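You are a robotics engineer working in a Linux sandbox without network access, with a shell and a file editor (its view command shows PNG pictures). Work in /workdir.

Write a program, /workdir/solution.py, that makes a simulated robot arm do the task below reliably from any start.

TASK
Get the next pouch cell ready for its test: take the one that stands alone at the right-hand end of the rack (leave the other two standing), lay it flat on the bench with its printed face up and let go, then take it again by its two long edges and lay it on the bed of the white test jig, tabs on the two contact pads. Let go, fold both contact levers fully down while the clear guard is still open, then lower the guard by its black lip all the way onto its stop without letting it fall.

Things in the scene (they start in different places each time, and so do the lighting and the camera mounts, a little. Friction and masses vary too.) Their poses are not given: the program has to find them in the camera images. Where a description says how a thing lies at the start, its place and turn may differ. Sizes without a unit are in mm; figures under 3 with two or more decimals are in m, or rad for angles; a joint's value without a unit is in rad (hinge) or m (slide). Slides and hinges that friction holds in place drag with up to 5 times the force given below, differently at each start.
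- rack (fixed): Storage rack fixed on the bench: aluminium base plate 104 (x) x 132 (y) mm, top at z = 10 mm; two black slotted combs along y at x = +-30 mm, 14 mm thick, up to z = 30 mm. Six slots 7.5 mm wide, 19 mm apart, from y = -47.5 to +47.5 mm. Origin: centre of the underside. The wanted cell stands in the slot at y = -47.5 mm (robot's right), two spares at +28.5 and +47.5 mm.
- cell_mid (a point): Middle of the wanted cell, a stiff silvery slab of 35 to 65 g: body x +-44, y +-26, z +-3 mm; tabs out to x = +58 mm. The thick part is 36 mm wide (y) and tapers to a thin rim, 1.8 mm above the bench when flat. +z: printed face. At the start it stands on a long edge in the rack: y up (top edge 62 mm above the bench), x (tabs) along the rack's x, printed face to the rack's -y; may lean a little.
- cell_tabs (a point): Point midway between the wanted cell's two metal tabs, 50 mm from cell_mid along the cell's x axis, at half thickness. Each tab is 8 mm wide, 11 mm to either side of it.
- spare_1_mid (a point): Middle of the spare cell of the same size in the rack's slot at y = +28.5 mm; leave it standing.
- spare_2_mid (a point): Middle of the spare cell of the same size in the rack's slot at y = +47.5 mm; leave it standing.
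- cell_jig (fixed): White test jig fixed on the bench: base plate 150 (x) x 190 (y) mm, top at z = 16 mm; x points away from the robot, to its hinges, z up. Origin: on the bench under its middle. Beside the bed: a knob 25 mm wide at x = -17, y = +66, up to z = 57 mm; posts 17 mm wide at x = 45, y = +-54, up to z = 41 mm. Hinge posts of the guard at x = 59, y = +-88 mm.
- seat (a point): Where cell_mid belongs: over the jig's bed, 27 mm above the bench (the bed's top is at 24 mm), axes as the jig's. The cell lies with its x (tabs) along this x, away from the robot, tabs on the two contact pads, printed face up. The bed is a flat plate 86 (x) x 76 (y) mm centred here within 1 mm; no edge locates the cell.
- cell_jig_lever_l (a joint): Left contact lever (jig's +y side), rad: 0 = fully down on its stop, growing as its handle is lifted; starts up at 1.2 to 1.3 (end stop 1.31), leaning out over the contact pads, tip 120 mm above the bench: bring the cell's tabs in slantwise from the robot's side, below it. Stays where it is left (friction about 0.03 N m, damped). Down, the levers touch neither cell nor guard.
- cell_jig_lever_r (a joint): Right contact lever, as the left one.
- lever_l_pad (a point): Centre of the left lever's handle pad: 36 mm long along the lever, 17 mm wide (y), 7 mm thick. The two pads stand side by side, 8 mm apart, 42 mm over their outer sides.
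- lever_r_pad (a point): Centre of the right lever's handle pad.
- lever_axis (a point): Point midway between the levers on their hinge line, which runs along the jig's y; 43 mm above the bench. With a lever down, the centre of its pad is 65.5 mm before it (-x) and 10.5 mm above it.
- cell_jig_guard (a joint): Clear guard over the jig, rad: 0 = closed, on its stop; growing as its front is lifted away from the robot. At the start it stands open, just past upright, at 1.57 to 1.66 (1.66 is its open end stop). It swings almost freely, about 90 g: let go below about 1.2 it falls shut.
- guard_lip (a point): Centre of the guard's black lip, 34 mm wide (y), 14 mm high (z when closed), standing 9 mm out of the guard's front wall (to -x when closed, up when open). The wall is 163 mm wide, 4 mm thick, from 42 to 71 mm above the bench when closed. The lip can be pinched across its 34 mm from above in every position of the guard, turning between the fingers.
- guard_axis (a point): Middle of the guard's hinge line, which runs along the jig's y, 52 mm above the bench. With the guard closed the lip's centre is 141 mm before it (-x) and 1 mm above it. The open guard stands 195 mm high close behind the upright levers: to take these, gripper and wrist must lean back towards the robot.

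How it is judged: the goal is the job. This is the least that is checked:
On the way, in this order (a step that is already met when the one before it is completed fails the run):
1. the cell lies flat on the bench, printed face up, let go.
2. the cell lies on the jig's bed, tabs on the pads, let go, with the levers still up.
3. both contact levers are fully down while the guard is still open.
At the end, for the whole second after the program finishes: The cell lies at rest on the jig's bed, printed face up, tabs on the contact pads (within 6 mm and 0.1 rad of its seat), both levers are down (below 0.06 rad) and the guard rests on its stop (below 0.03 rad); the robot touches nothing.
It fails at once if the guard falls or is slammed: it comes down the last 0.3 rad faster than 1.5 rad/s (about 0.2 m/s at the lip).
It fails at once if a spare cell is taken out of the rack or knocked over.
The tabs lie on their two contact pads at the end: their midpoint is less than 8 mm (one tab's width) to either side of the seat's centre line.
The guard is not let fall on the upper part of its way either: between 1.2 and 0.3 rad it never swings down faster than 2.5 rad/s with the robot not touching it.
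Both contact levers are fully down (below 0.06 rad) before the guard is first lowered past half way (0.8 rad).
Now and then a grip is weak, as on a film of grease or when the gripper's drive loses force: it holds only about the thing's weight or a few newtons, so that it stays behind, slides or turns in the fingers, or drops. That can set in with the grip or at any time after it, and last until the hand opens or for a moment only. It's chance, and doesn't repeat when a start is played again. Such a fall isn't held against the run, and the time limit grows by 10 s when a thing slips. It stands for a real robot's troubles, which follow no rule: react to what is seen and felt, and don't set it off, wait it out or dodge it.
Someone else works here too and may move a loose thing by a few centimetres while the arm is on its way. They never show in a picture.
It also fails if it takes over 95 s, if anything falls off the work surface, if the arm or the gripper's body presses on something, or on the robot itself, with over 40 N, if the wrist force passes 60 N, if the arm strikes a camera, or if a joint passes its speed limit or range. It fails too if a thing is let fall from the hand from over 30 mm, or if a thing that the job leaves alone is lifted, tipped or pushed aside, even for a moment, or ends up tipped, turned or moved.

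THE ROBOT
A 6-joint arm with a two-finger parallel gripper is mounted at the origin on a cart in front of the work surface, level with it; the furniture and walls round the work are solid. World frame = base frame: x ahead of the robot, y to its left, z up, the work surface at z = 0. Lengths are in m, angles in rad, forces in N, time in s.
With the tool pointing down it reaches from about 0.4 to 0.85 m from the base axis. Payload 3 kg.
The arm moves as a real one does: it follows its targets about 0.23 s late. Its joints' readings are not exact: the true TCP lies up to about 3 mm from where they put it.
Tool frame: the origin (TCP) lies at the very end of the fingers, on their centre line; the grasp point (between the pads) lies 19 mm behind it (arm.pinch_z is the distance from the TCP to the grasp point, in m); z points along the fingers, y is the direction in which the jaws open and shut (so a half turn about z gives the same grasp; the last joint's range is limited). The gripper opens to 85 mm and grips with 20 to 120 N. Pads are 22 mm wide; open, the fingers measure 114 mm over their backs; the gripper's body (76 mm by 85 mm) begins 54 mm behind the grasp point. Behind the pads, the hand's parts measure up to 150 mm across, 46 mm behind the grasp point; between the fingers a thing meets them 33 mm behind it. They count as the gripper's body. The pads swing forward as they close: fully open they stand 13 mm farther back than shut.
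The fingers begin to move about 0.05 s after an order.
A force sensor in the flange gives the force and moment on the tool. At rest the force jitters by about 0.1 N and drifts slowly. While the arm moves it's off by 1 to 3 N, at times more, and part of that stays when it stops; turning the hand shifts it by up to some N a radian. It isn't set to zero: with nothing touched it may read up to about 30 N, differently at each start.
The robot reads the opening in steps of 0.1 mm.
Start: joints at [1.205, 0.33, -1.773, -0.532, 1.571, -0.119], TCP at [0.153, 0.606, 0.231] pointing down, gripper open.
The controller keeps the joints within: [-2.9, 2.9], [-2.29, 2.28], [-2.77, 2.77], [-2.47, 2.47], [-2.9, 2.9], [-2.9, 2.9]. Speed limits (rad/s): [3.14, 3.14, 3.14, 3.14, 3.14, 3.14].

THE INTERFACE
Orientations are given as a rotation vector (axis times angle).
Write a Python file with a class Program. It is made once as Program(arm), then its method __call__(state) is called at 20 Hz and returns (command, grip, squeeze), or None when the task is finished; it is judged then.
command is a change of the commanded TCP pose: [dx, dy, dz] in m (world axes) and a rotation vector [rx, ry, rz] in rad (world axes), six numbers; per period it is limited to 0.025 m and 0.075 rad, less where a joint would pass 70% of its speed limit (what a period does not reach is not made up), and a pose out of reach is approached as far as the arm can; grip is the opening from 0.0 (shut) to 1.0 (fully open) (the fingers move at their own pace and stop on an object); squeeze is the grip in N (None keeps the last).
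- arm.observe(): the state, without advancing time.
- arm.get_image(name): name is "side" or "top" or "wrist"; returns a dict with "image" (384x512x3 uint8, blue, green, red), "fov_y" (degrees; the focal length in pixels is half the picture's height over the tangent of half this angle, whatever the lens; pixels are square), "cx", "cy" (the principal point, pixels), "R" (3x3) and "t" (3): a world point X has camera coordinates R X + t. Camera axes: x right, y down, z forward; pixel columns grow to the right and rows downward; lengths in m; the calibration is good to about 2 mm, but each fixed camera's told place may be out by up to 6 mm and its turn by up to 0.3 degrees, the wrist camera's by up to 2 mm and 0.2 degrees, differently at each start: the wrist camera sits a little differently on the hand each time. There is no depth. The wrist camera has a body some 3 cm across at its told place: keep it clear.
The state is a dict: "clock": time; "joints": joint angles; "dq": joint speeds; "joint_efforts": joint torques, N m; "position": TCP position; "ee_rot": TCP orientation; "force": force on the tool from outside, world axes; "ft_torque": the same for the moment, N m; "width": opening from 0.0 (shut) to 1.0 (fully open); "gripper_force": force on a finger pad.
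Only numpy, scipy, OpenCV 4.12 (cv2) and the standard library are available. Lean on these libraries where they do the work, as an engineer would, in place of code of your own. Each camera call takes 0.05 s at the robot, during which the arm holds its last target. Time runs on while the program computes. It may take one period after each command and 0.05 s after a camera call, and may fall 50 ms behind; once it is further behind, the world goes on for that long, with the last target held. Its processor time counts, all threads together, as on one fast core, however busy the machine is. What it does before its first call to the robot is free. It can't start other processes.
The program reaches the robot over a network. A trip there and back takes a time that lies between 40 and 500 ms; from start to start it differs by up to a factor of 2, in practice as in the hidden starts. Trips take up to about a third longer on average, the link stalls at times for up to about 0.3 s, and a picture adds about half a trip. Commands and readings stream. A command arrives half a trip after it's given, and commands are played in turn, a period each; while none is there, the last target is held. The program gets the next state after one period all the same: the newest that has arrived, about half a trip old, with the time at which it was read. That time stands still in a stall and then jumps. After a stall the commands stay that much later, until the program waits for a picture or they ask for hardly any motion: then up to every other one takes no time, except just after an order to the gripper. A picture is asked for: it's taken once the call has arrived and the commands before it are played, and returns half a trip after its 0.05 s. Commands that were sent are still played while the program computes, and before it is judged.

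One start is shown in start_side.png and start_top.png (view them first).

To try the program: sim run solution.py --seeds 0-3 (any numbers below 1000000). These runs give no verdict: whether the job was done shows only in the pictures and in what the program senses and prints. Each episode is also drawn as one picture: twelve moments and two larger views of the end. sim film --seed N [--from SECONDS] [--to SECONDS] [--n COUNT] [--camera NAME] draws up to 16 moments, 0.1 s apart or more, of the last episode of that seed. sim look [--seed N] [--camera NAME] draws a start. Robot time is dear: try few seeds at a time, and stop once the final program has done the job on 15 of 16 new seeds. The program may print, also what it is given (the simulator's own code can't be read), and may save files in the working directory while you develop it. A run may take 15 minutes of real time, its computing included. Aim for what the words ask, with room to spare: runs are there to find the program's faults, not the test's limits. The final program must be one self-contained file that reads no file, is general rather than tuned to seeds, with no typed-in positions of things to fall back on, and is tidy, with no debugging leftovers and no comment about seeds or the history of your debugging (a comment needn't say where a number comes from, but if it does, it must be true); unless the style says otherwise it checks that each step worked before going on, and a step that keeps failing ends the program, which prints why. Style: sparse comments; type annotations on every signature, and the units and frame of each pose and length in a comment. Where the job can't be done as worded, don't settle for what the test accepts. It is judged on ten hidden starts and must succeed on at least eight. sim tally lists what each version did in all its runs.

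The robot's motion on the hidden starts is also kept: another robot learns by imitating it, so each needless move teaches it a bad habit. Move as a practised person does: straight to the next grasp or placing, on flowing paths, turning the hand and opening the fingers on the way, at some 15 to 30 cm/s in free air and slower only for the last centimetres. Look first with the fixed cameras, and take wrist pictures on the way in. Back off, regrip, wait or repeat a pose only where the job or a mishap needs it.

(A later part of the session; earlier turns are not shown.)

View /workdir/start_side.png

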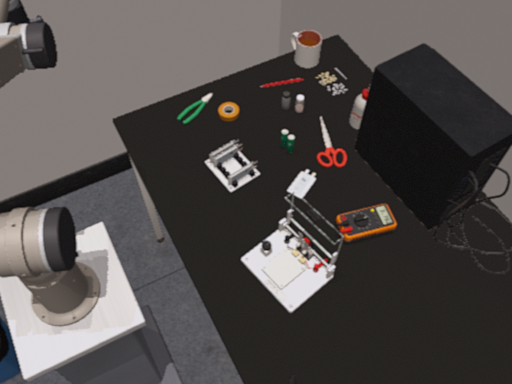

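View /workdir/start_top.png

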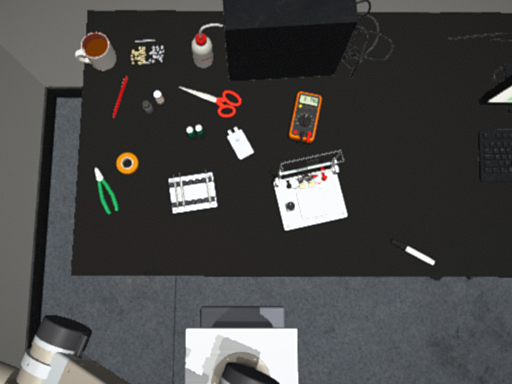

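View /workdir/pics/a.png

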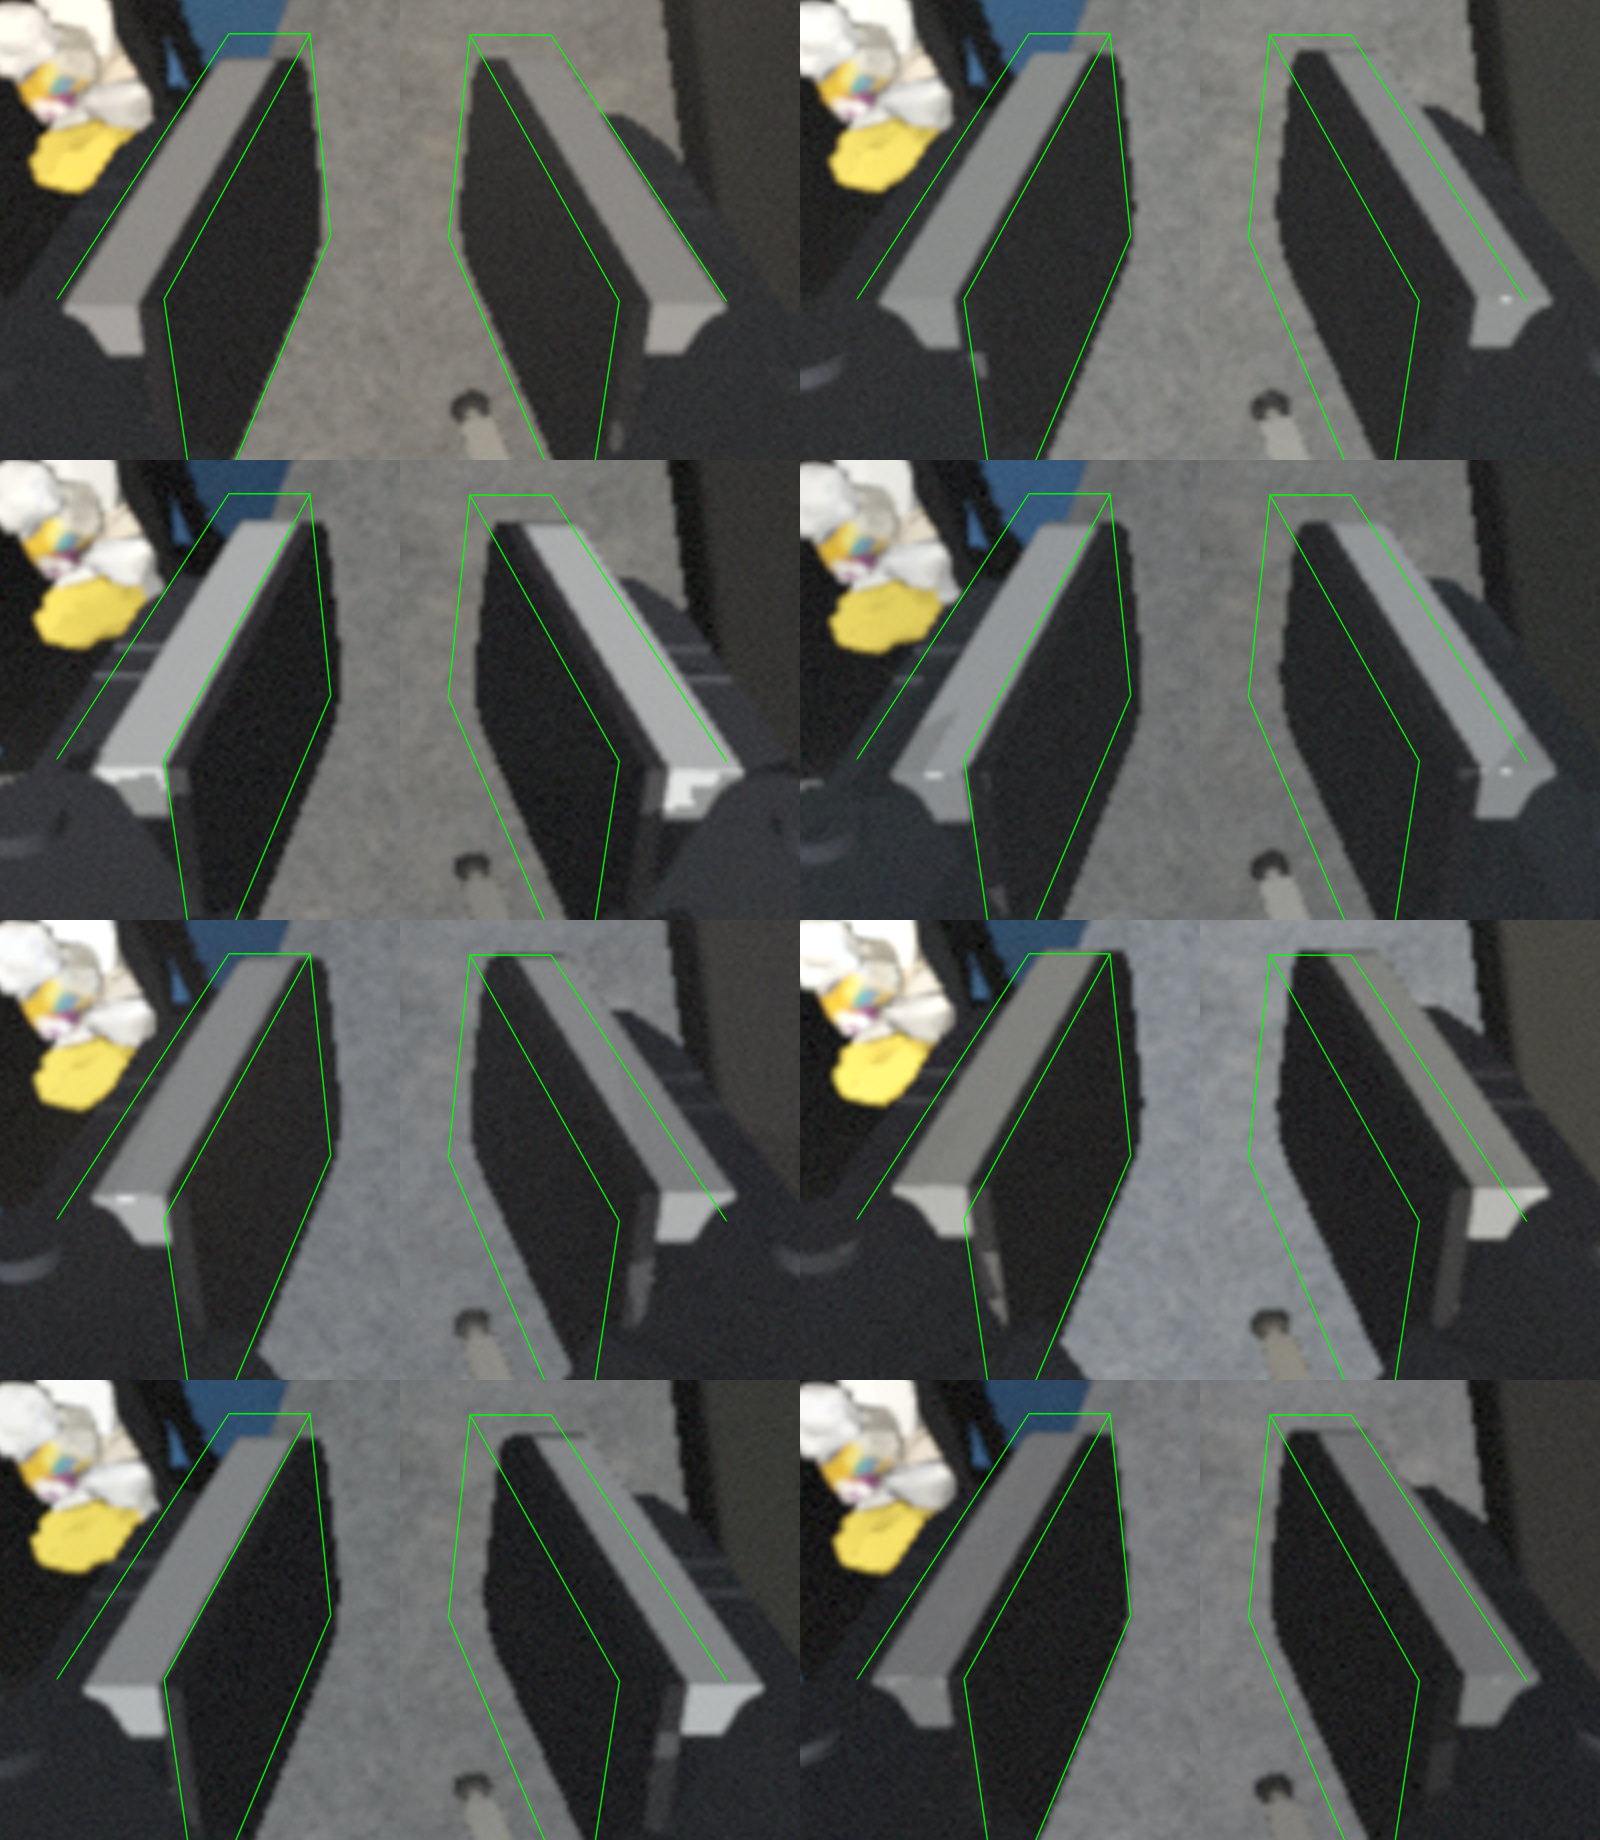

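```bash
cd /workdir; cat > solution.py <<'E'
"""Moves a pouch cell from its rack to the test jig, folds the levers and lowers the guard.

Lengths are in m, angles in rad, forces in N, times in s. A pose is [x, y, z, yaw, lean, roll]
in the world frame unless noted: lean tips its z axis towards its -x, roll towards its +y.
The hand's pose lies at the TCP, with x towards the wrist camera and z back along the fingers.
"""
from __future__ import annotations

from collections import deque
from dataclasses import dataclass
from typing import Any, Callable, Generator, Optional, Sequence

import cv2
import numpy as np
from scipy.ndimage import map_coordinates
from scipy.optimize import least_squares
from scipy.spatial.transform import Rotation

Array = np.ndarray
Numbers = Sequence[float] | Array
Command = tuple[Array, float, float]
Steps = Generator[Command, None, Any]
X, Y, Z, YAW, LEAN, ROLL, GAP = range(7)

PERIOD = 0.05
FULL_GAP = 0.085
PAD_HALF = 0.011
TOOL_FLIP = Rotation.from_euler("x", np.pi)

CELL = np.array([0.088, 0.052, 0.006])
RACK = np.array([0.104, 0.132, 0.010])
SLOT_Y = -0.0475
CELL_TOP = 0.062
JIG = np.array([0.150, 0.190, 0.016])
SEAT = np.array([-0.012, 0.0, 0.027])
LEVER_AXIS = np.array([0.062, 0.0, 0.043])
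GUARD_AXIS = np.array([0.067, 0.0, 0.052])
LEVER_TOP = 0.014
WALL_RADIUS = 0.1365
CARRY_LEAN = 0.35


class Failure(Exception):
    pass


def turn(pose: Array) -> Rotation:
    return Rotation.from_euler("ZYX", [pose[YAW], -pose[LEAN], -pose[ROLL]])


def make_pose(position: Numbers, rotation: Rotation) -> Array:
    return np.r_[position, rotation.as_euler("ZYX") * [1, -1, -1]]


def flat_pose(position: Numbers, yaw: float) -> Array:
    return np.r_[position, yaw, 0.0, 0.0]


def to_world(pose: Array, points: Numbers) -> Array:
    return np.asarray(points) @ turn(pose).as_matrix().T + pose[:3]


def to_local(pose: Array, points: Numbers) -> Array:
    return (np.asarray(points) - pose[:3]) @ turn(pose).as_matrix()


def on_hinge(axis: Array, angle: float, along: float, above: float) -> Array:
    c, s = np.cos(angle), np.sin(angle)
    return axis + np.array([-c * along + s * above, 0.0, s * along + c * above])


def tip_setback(gap: float) -> float:
    return 0.0572 - np.sqrt(0.0575 ** 2 - (gap / 2 - 0.0055) ** 2)


def hand_at(frame: Array, point: Numbers, gap: float, lean: float = 0.0, roll: float = 0.0,
            tip: Numbers = (0.0, 0.0, 0.0)) -> Array:
    pose = np.r_[to_world(frame, point), frame[YAW], lean, roll, gap]
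    pose[:3] -= turn(pose).apply(np.add(tip, [0.0, 0.0, tip_setback(gap)]))
    return pose


class View:
    def __init__(self, shot: dict[str, Any]) -> None:
        self.image = shot["image"]
        self.grey = cv2.GaussianBlur(self.image.mean(axis=2, dtype=np.float32), (0, 0), 0.8)
        self.rotation, self.shift = np.array(shot["R"]), np.array(shot["t"])
        self.focal = len(self.image) / 2 / np.tan(np.radians(shot["fov_y"]) / 2)
        self.centre = np.array([shot["cx"], shot["cy"]])

    def project(self, points: Array) -> Array:
        seen = points @ self.rotation.T + self.shift
        return seen[..., :2] / seen[..., 2:] * self.focal + self.centre

    def sample(self, layer: Array, points: Array) -> Array:
        pixels = self.project(points).astype(np.float32)
        return cv2.remap(layer, pixels, None, cv2.INTER_LINEAR)


def grid(xs: Array, ys: Array, z: float) -> Array:
    x, y = np.meshgrid(xs, ys, indexing="ij")
    return np.stack([x, y, np.full_like(x, z)], axis=-1)


STEP = 0.003
BENCH_X, BENCH_Y = np.arange(0.30, 0.85, STEP), np.arange(-0.55, 0.50, STEP)


def find_plate(view: View, size: Array) -> Array:
    points = grid(BENCH_X, BENCH_Y, size[2])
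    light = np.clip((view.sample(view.grey, points) - 70) / 70, 0, 1)
    span = int(np.hypot(*size[:2]) / 2 / STEP) + 5
    offsets = grid(*[np.arange(-span, span + 1) * STEP] * 2, 0.0)
    padded = np.pad(light, span)
    best, pose = 0.0, None
    for yaw in np.arange(-0.9, 0.91, 0.04):
        out = (np.abs(to_local(flat_pose(np.zeros(3), yaw), offsets)) - size / 2).max(axis=-1, where=[True, True, False], initial=-1)
        rim, around = (out < 0) & (out > -0.012), (out > 0) & (out < 0.012)
        template = (rim / rim.sum() - around / around.sum()).astype(np.float32)
        _, score, _, (j, i) = cv2.minMaxLoc(cv2.matchTemplate(padded, template, cv2.TM_CCORR))
        if score > best:
            best, pose = score, flat_pose([BENCH_X[i], BENCH_Y[j], 0.0], yaw)
    if best < 0.45:
        raise Failure("the top camera does not show both the rack and the jig")
    return pose


def outline(size: Numbers, z: float, sides: str) -> tuple[Array, Array]:
    points, normals = [], []
    for side in sides:
        normal = np.array({"f": [1, 0, 0], "n": [-1, 0, 0], "l": [0, 1, 0], "r": [0, -1, 0]}[side])
        along = np.linspace(-0.88, 0.88, 24)[:, None] * np.abs(normal)[[1, 0, 2]]
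        points.append((normal + along) * [size[0] / 2, size[1] / 2, 0] + [0, 0, z])
        normals.append(np.tile(normal, (24, 1)))
    return np.vstack(points), np.vstack(normals)


def fit_edges(view: View, layer: Array, pose: Array, edges: tuple[Array, Array],
              free: list[int], reach: float, contrast: float = 20.0) -> tuple[Array, float]:
    points, normals = edges
    pose = pose.copy()
    for span in (reach, 4.0):
        pixels = view.project(to_world(pose, points))
        across = view.project(to_world(pose, points + 0.001 * normals)) - pixels
        across /= np.linalg.norm(across, axis=1, keepdims=True)
        steps = np.arange(-span - 1, span + 1.1, 0.25)
        rays = pixels[:, None] + across[:, None] * steps[:, None]
        profile = map_coordinates(layer, [rays[..., 1], rays[..., 0]], order=1, cval=np.nan)
        drop = np.nan_to_num(profile[:, :-8] - profile[:, 8:])
        found = drop.max(axis=1) > contrast
        if found.sum() < 12:
            return pose, 0.0
        edge = pixels + across * steps[drop.argmax(axis=1) + 4, None]

        def misfit(values: Array) -> Array:
            pose[free] = values
            return ((view.project(to_world(pose, points)) - edge) * across).sum(axis=1)[found]

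        fit = least_squares(misfit, pose[free], loss="cauchy", f_scale=span / 5, x_scale="jac",
                            ftol=1e-3, max_nfev=15)
        errors = misfit(fit.x)
    return pose, float((np.abs(errors) < 1.5).sum() / len(points))


def find_standing_cell(view: View, rack: Array) -> Optional[Array]:
    points = grid(np.arange(-0.075, -0.028, 0.0005), SLOT_Y + np.arange(-0.012, 0.012, 0.0005), CELL_TOP)
    light = view.sample(view.grey, to_world(rack, points)) > 85
    rows = np.flatnonzero(light.sum(axis=1) >= 2)
    if len(rows) < 6:
        return None
    corner = points[rows[0]:rows[0] + 6][light[rows[0]:rows[0] + 6]]
    return np.array([corner[:, 0].min() + CELL[0] / 2, corner[:, 1].mean(), CELL_TOP])


def find_flat_cell(view: View, near: Array, radius: float) -> Optional[Array]:
    step = 0.001
    offsets = np.arange(-radius - 0.06, radius + 0.06, step)
    points = grid(near[X] + offsets, near[Y] + offsets, 0.004)
    light = (view.sample(view.grey, points) > 90).astype(np.uint8)
    body = cv2.morphologyEx(light, cv2.MORPH_OPEN, cv2.getStructuringElement(cv2.MORPH_ELLIPSE, (15, 15)))
    for contour in cv2.findContours(body, cv2.RETR_EXTERNAL, cv2.CHAIN_APPROX_SIMPLE)[0]:
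        (j, i), sides, degrees = cv2.minAreaRect(contour)
        if np.abs(np.sort(sides)[::-1] * step - CELL[:2]).max() > 0.007:
            continue
        yaw = -np.radians(degrees) + (np.pi / 2 if sides[0] > sides[1] else 0.0)
        centre = points[0, 0] + [i * step, j * step, -0.001]
        tabs = grid(np.linspace(0.048, 0.055, 4), np.array([-0.011, 0.011]), 0.0)
        ends = [flat_pose(centre, (yaw + half + np.pi) % (2 * np.pi) - np.pi) for half in (0.0, np.pi)]
        pose = max(ends, key=lambda end: view.sample(view.grey, to_world(end, tabs)).mean())
        pose, support = fit_edges(view, view.grey, pose, outline(CELL, 0.001, "fnlr"), [X, Y, YAW], 8)
        print("flat", pose.round(4), support, sides)
        if support > 0.4:
            return pose
    return None


def find_guard_angle(view: View, jig: Array) -> float:
    angles = np.arange(1.40, 1.75, 0.004)
    ys = np.r_[np.linspace(-0.078, -0.03, 20), np.linspace(0.03, 0.078, 20)][:, None] * [0, 1, 0]
    ridge = cv2.morphologyEx(view.grey, cv2.MORPH_TOPHAT, np.ones((11, 1), np.uint8))
    score = sum(
        np.percentile(view.sample(ridge, to_world(jig, np.array(
            [on_hinge(GUARD_AXIS, a, WALL_RADIUS - 0.001, above) + ys for a in angles]))), 30, axis=1)
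        for above in (-0.010, 0.018))
    print("guard", angles[score.argmax()], score.max())
    return float(angles[score.argmax()])


def choose_spot(view: View, rack: Array, jig: Array) -> Array:
    points = grid(BENCH_X, BENCH_Y, 0.0)
    value = view.sample(cv2.GaussianBlur(view.image.max(axis=2), (0, 0), 1.0), points).astype(float)
    taken = value > np.median(value) + 45
    for pose, size in ((rack, RACK), (jig, JIG)):
        taken |= (np.abs(to_local(pose, points)) < size / 2 + 0.005).all(axis=-1)
    room = cv2.distanceTransform((~taken).astype(np.uint8), cv2.DIST_L2, 3) * STEP
    spots = grid(np.arange(0.50, 0.63, 0.01), np.arange(jig[Y], rack[Y], 0.01), 0.0).reshape(-1, 3)
    discs = np.array([[0.0, 0.0, 0.075], [0.0, 0.06, 0.05], [0.0, 0.11, 0.04], [0.03, 0.0, 0.05]])
    pick = to_world(rack, [0.0, SLOT_Y, 0.0])
    best, pose = -np.inf, None
    for yaw in np.arange(-0.5, 0.21, 0.1):
        centres = spots[:, None] + to_world(flat_pose(np.zeros(3), yaw), discs * [1, 1, 0])
        cells = [(centres[..., X] - BENCH_X[0]) / STEP, (centres[..., Y] - BENCH_Y[0]) / STEP]
        clearance = (map_coordinates(room, cells, order=1) - discs[:, 2]).min(axis=1)
        way = np.linalg.norm(spots - pick, axis=1) + np.linalg.norm(spots - jig[:3], axis=1)
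        score = np.minimum(clearance, 0.04) - 0.1 * way - 0.02 * abs(yaw - (rack[YAW] + jig[YAW]) / 2)
        if score.max() > best:
            best, pose = score.max(), flat_pose(spots[score.argmax()], yaw)
            cl = clearance[score.argmax()]
    print("spot", pose.round(3), cl)
    return pose


@dataclass
class Stroke:
    path: Callable[[float], Array]
    duration: float
    eased: bool = True
    elapsed: float = 0.0

    def offset(self) -> Array:
        share = min(self.elapsed / self.duration, 1.0)
        return self.path(share * share * (3 - 2 * share) if self.eased else share)


class Hand:
    def __init__(self, state: dict[str, Any]) -> None:
        self.forces: deque[Array] = deque(maxlen=6)
        self.clock = -1.0
        self.sense(state)
        self.target = np.r_[self.pose, FULL_GAP]
        self.goal = self.target.copy()
        self.strokes: list[Stroke] = []
        self.squeeze = 40.0

    def sense(self, state: dict[str, Any]) -> None:
        self.fresh = state["clock"] > self.clock
        self.clock = state["clock"]
        self.pose = make_pose(state["position"], Rotation.from_rotvec(state["ee_rot"]) * TOOL_FLIP)
        self.gap = state["width"] * FULL_GAP
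        self.pinch = state["gripper_force"]
        self.force = np.array(state["force"])
        self.forces.append(self.force)

    def tick(self) -> Command:
        before = self.target.copy()
        for stroke in self.strokes:
            done = stroke.offset()
            stroke.elapsed += PERIOD
            self.target += stroke.offset() - done
        self.strokes = [stroke for stroke in self.strokes if stroke.elapsed < stroke.duration]
        spin = (turn(self.target) * turn(before).inv()).as_rotvec()
        grip = float(np.clip(self.target[GAP] / FULL_GAP, 0.0, 1.0))
        return np.r_[self.target[:3] - before[:3], spin], grip, self.squeeze

    def begin(self, path: Callable[[float], Array], duration: float, eased: bool = True) -> Stroke:
        self.strokes.append(Stroke(path, duration, eased))
        self.goal = self.goal + path(1.0) - path(0.0)
        return self.strokes[-1]

    def move(self, goal: Array, speed: float = 0.22, blend: float = 0.0, least: float = 0.3) -> Steps:
        change = goal - self.goal
        duration = max(np.linalg.norm(change[:3]) / speed, np.linalg.norm(change[3:6]) / 0.85, least)
        stroke = self.begin(lambda share: share * change, duration)
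        while stroke.elapsed < duration * (1 - blend):
            yield self.tick()

    def set_gap(self, gap: float) -> None:
        self.target[GAP] += gap - self.goal[GAP]
        self.goal[GAP] = gap

    def wait(self, duration: float) -> Steps:
        for _ in range(round(duration / PERIOD)):
            yield self.tick()

    def arrive(self, within: float = 0.001) -> Steps:
        for _ in range(30):
            if not self.strokes and np.linalg.norm(self.pose[:3] - self.goal[:3]) < within:
                return
            yield self.tick()

    def halt(self) -> None:
        self.strokes, self.goal = [], self.target.copy()

    def feel_down(self, depth: float, speed: float, force: float) -> Steps:
        unloaded = np.median(self.forces, axis=0)
        floor = self.goal[Z] - depth
        overtime = 0
        while overtime < 10:
            if self.force[Z] - unloaded[Z] > force:
                self.halt()
                return self.pose.copy()
            if self.fresh and self.goal[Z] > floor:
                self.begin(lambda share: share * -speed * PERIOD * np.eye(7)[Z], PERIOD)
            elif self.fresh:
                overtime += 1
            yield self.tick()
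        return None

    def close(self, squeeze: float) -> Steps:
        self.squeeze = squeeze
        self.set_gap(0.0)
        gaps: deque[float] = deque(maxlen=3)
        for _ in range(50):
            yield self.tick()
            if self.fresh:
                gaps.append(self.gap)
            if len(gaps) == 3 and np.ptp(gaps) < 0.0004 and (self.pinch > 3 or self.gap < 0.002):
                return


class Program:
    def __init__(self, arm: Any) -> None:
        self.arm = arm
        self.hand = Hand(arm.observe())
        self.script = self.run()

    def __call__(self, state: dict[str, Any]) -> Optional[Command]:
        self.hand.sense(state)
        try:
            return next(self.script, None)
        except Failure as failure:
            print(f"stopped: {failure}")
            return None

    def look(self, camera: str = "wrist") -> View:
        return View(self.arm.get_image(camera))

    def say(self, *a) -> None:
        print(round(self.hand.clock, 2), *[np.round(x, 4) if not isinstance(x, (str, type(None))) else x for x in a])

    def run(self) -> Steps:
        top = self.look("top")
        self.rack, self.jig = find_plate(top, RACK), find_plate(top, JIG)
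        self.spot = choose_spot(top, self.rack, self.jig)
        self.say("coarse", self.rack, self.jig)
        yield from self.take_from_rack()
        yield from self.lay_on_bench()
        yield from self.take_by_edges()
        yield from self.lay_on_bed()
        yield from self.fold_levers()
        yield from self.lower_guard()

    def take_from_rack(self) -> Steps:
        hand = self.hand
        yield from hand.move(hand_at(self.rack, [0.0, SLOT_Y, 0.125], 0.04), 0.25, blend=0.05)
        view = self.look()
        self.rack, support = fit_edges(view, view.grey, self.rack, outline(RACK, RACK[2], "fnr"), [X, Y, YAW], 24)
        top = find_standing_cell(view, self.rack)
        self.say("rack", self.rack, support, top)
        top[Y] = (top[Y] + SLOT_Y) / 2
        yield from hand.move(hand_at(self.rack, top + [0, 0, 0.025], 0.034), blend=0.5)
        yield from hand.move(hand_at(self.rack, top - [0, 0, 0.017], 0.026), 0.09)
        yield from hand.arrive(0.004)
        self.look()
        yield from hand.close(30)
        self.say("gap", hand.gap, hand.pinch)
        self.reach = CELL_TOP - RACK[2] - (CELL_TOP - hand.goal[Z])
        yield from hand.move(hand.goal + 0.034 * np.eye(7)[Z], 0.07, blend=0.2)

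    def lay_on_bench(self) -> Steps:
        hand, spot, roll = self.hand, self.spot, 0.85
        foot = np.array([0.0, -CELL[1] / 2, 0.0])
        tip = [0.0, 0.0, -self.reach]
        yield from hand.move(hand_at(spot, foot + [0, 0, 0.045], 0.0, roll=roll, tip=tip), 0.18, blend=0.35)
        yield from hand.move(hand_at(spot, foot + [0, 0, 0.002], 0.0, roll=roll, tip=tip), 0.06)
        yield from hand.arrive(0.002)
        self.say("gap", hand.gap, hand.pinch)
        self.look()
        hand.set_gap(0.007)
        gap = 0.034
        yield from hand.move(hand_at(spot, foot + [0, 0.062, 0.012], gap, roll=roll, tip=[0, gap / 2, 0]), 0.035, blend=0.25)
        yield from hand.move(hand.goal + [0, 0.004, 0.03, 0, 0, -0.1, 0.005], 0.08, blend=0.6)

    def take_by_edges(self) -> Steps:
        hand = self.hand
        corner = [-PAD_HALF, 0.0, 0.0]
        yield from hand.move(hand_at(self.spot, [-0.015, 0.01, 0.06], 0.07, CARRY_LEAN, tip=corner))
        cell = find_flat_cell(self.look(), self.spot, 0.06)
        cell[Z] = 0.0
        yield from hand.move(hand_at(cell, [-0.006, 0.0, 0.018], 0.066, CARRY_LEAN, tip=corner), 0.1)
        cell = find_flat_cell(self.look(), cell, 0.04)
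        cell[Z] = 0.0
        yield from hand.move(hand_at(cell, [-0.006, 0.0, 0.005], 0.066, CARRY_LEAN, tip=corner), 0.05)
        touch = yield from hand.feel_down(0.01, 0.01, 3.5)
        nominal = hand_at(cell, [-0.006, 0.0, 0.0], 0.066, CARRY_LEAN, tip=corner)
        self.level = touch[Z] - nominal[Z]
        self.say("level", self.level)
        cell[Z] = self.level
        grasp = hand_at(cell, [-0.006, 0.0, 0.0008], CELL[1], CARRY_LEAN, tip=corner)
        grasp[GAP] = 0.066
        yield from hand.move(grasp, least=0.1)
        yield from hand.wait(0.15)
        yield from hand.close(40)
        self.say("gap", hand.gap, hand.pinch)
        yield from hand.move(hand.goal + 0.06 * np.eye(7)[Z], 0.1, blend=0.4)
        self.look()

    def lay_on_bed(self) -> Steps:
        hand = self.hand
        corner = [-PAD_HALF, 0.0, 0.0]

        def at(x: float, z: float, gap: float = 0.0) -> Array:
            pose = hand_at(self.jig, SEAT + [x - 0.006, 0.0, z - 0.003 + 0.0008], CELL[1], CARRY_LEAN, tip=corner)
            pose[GAP] = gap
            return pose

        yield from hand.move(at(-0.05, 0.07))
        view = self.look()
        self.jig, support = fit_edges(view, view.grey, self.jig, outline(JIG, JIG[2], "nlr"), [X, Y, Z, YAW], 26)
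        self.say("jig", self.jig, support)
        self.jig[Z] = self.level
        yield from hand.move(at(-0.004, 0.012), 0.12, blend=0.35)
        yield from hand.move(at(0.0, 0.003), 0.03)
        touch = yield from hand.feel_down(0.004, 0.01, 3.0)
        self.say("bed", None if touch is None else touch - at(0, 0)[:6])
        yield from hand.move(at(0.0, 0.0003), least=0.1)
        self.look()
        hand.set_gap(0.066)
        yield from hand.wait(0.3)
        yield from hand.move(at(-0.012, 0.05, 0.066), 0.12, blend=0.3)
        self.look()

    def fold_levers(self) -> Steps:
        hand, jig = self.hand, self.jig
        corner = [-PAD_HALF, 0.0, 0.0]

        def at(angle: float, along: float, clear: float) -> Array:
            lean = np.interp(angle, [0.0, 1.1], [0.3, 0.66])
            return hand_at(jig, on_hinge(LEVER_AXIS, angle, along, LEVER_TOP + clear), 0.018, lean, tip=corner)

        yield from hand.move(hand_at(jig, [0.0, 0.0, 0.14], 0.018, 0.6, tip=corner), blend=0.35)
        yield from hand.move(at(1.31, 0.095, 0.003), 0.12, blend=0.15)
        self.look()
        yield from hand.move(at(1.27, 0.076, 0.003), 0.05, blend=0.3)
        stroke = hand.begin(lambda s: at(1.27 - 1.2 * s, 0.076 - 0.006 * s, 0.003 * (1 - s)), 1.5)
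        while hand.strokes:
            yield hand.tick()
        touch = yield from hand.feel_down(0.01, 0.012, 6.0)
        self.say("lever", None if touch is None else touch - at(0, .07, 0)[:6])
        yield from hand.move(hand_at(jig, [0.0, 0.0, 0.10], 0.03, 0.3), blend=0.5)
        self.look()

    def lower_guard(self) -> Steps:
        hand, jig = self.hand, self.jig
        corner = [PAD_HALF, 0.0, 0.0]
        yield from hand.move(hand_at(jig, [0.0, 0.0, 0.225], 0.055, 0.1), blend=0.35)
        yield from hand.move(hand_at(jig, [0.05, 0.0, 0.225], 0.055, 0.0), 0.15)
        angle = find_guard_angle(self.look(), jig)

        def at(share: float, clear: float, gap: float = 0.034) -> Array:
            point = on_hinge(GUARD_AXIS, angle + (0.035 - angle) * share, WALL_RADIUS + clear, 0.006 - 0.007 * share)
            return hand_at(jig, point, gap, 0.15 * share, tip=corner)

        grasp = at(0.0, 0.002)
        grasp[GAP] = 0.05
        yield from hand.move(grasp + 0.015 * np.eye(7)[Z], 0.1, blend=0.4)
        yield from hand.move(grasp, 0.04)
        yield from hand.arrive(0.002)
        self.look()
        yield from hand.close(20)
        self.say("gap", hand.gap, hand.pinch)
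        hand.begin(lambda s: at(s, 0.002), 3.0)
        while hand.strokes:
            yield hand.tick()
        touch = yield from hand.feel_down(0.014, 0.012, 5.0)
        self.say("guard", hand.gap, None if touch is None else touch - at(1, .002)[:6])
        self.look()
        hand.set_gap(0.055)
        yield from hand.wait(0.35)
        yield from hand.move(hand.goal + [-0.015, 0, 0.05, 0, 0, 0, 0], 0.12)
        yield from hand.arrive(0.01)
        self.look()
E
cat > dev/run.py <<'E'
import pickle as _p, time as _t, sys as _s, types as _ty
_m=_ty.ModuleType('sol'); _s.modules['sol']=_m
exec(compile(open('solution.py').read(),'solution.py','exec'),_m.__dict__)
class Arm:
    def __init__(s,a,f): s.a=a;s.f=f;s.pinch_z=a.pinch_z;s.t=0
    def observe(s): return s.a.observe()
    def get_image(s,n):
        c=s.a.get_image(n); _p.dump(('pic',n,c,s.t),s.f); s.f.flush(); return c
class Program:
    def __init__(s,arm):
        n='data/log_%d.pkl'%(_t.time()*1e4%1e9); print('LOG',n)
        s.f=open(n,'wb'); s.arm=Arm(arm,s.f); s.p=_m.Program(s.arm)
    def __call__(s,st):
        s.arm.t=st['clock']; r=s.p(st)
        _p.dump(('st',st,s.p.hand.target.copy(),s.p.hand.pose.copy()),s.f); s.f.flush()
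        return r
E
cat > dev/lg.py <<'E'
import pickle,sys,cv2,numpy as np,glob,os
sys.path.insert(0,'/workdir')
np.set_printoptions(precision=4,suppress=True,linewidth=200)
def load(n):
    if not os.path.exists(n): n=glob.glob('/workdir/data/log_*%s*.pkl'%n)[0]
    f=open(n,'rb');S=[];P=[]
    while 1:
        try:r=pickle.load(f)
        except Exception:break
        (S if r[0]=='st' else P).append(r[1:])
    return S,P
def sheet(ims,fn,k=4):
    ims=list(ims)
    while len(ims)%k: ims.append(ims[0]*0)
    cv2.imwrite(fn,np.vstack([np.hstack(ims[i:i+k]) for i in range(0,len(ims),k)]))
def plot(S,fn):
    t=np.array([s[0]['clock'] for s in S]);F=np.array([s[0]['force'] for s in S]);F-=F[0]
    T=np.array([s[1] for s in S]);Q=np.array([s[2] for s in S])
    v=np.r_[0,np.linalg.norm(np.diff(Q[:,:3],axis=0),axis=1)/np.maximum(np.diff(t),.02)]
    rows=[(F,-20,40),(np.c_[T[:,2],Q[:,2]],0,.25),(np.c_[[s[0]['width']*85 for s in S],[s[0]['gripper_force'] for s in S]],0,90),(v[:,None],0,.4)]
    W=1900;im=np.full((250*len(rows),W,3),255,'u1');sx=W/t[-1]
    for k in range(int(t[-1])+1): cv2.line(im,(int(k*sx),0),(int(k*sx),9999),(225,)*3);cv2.putText(im,str(k),(int(k*sx),12),0,.4,0)
    for i,(A,lo,hi) in enumerate(rows):
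        for g in np.linspace(lo,hi,7):
            y=int(250*(i+1)-5-(g-lo)/(hi-lo)*235);cv2.line(im,(0,y),(W,y),(225,)*3);cv2.putText(im,'%.3g'%g,(0,y),0,.4,0)
        for a,col in zip(A.T,((0,0,255),(0,160,0),(255,0,0))):
            cv2.polylines(im,[np.c_[t*sx,250*(i+1)-5-(a-lo)/(hi-lo)*235].astype('i4')],False,col,1,cv2.LINE_AA)
    cv2.imwrite(fn,im)
if __name__=='__main__':
    S,P=load(sys.argv[1])
    sheet([cv2.putText(c['image'].copy(),'%d %.1f'%(k,t),(5,20),0,.6,(0,255,255),2) for k,(n,c,t) in enumerate(P)],'/workdir/pics/a.png')
    plot(S,'/workdir/pics/b.png')
E
sim run dev/run.py --seeds 1; python3 dev/lg.py $(ls -t data/log*|head -1)
```

```text
seed 1: ran (28.51 s, 0.11 s of it while the program computed)
  peaks (forces smoothed over 0.04 s; joint_speed as a share of its limit): {'wrist_N': 58.43, 'joint_speed': 0.68}
  printed:
    LOG data/log_165880197.pkl
    spot [ 0.54   0.001  0.    -0.4    0.     0.   ] 0.02145500034093857
    0.0 coarse [ 0.498  0.227  0.    -0.1    0.     0.   ] [ 0.531 -0.199  0.     0.02   0.     0.   ]
    2.38 rack [ 0.5016  0.2189  0.     -0.0962  0.      0.    ] 0.8056 [-0.0215 -0.059   0.062 ]
    4.19 gap 0.005 31.9709
    6.47 gap 0.0048 30.1
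    flat [ 0.5565 -0.0067  0.003  -0.4409  0.      0.    ] 0.9375 (53.06495666503906, 90.90766906738281)
    flat [ 0.557  -0.0072  0.003  -0.4419  0.      0.    ] 0.7916666666666666 (52.55949020385742, 90.04083251953125)
    10.65 level -0.002
    11.35 gap 0.0458 40.4435
    12.94 jig [ 0.5333 -0.2075 -0.0016  0.0466  0.      0.    ] 0.7639
    14.48 bed [ 0.0003  0.001   0.0009  0.0046 -0.0118  0.029 ]
    19.03 lever [ 0.0015  0.0004 -0.0001  0.0037  0.01    0.0305]
    guard 1.6280000000000001 70.560074
    22.06 gap 0.0349 19.2006
    25.6 guard 0.0329 [ 0.0021  0.0007 -0.0009  0.0049 -0.014   0.0428]
seed 1 drawn, picture: /workdir/pics/film_10_1.png
1 run
```

View /workdir/pics/a.png

View /workdir/pics/b.png

View /workdir/pics/film_10_1.png

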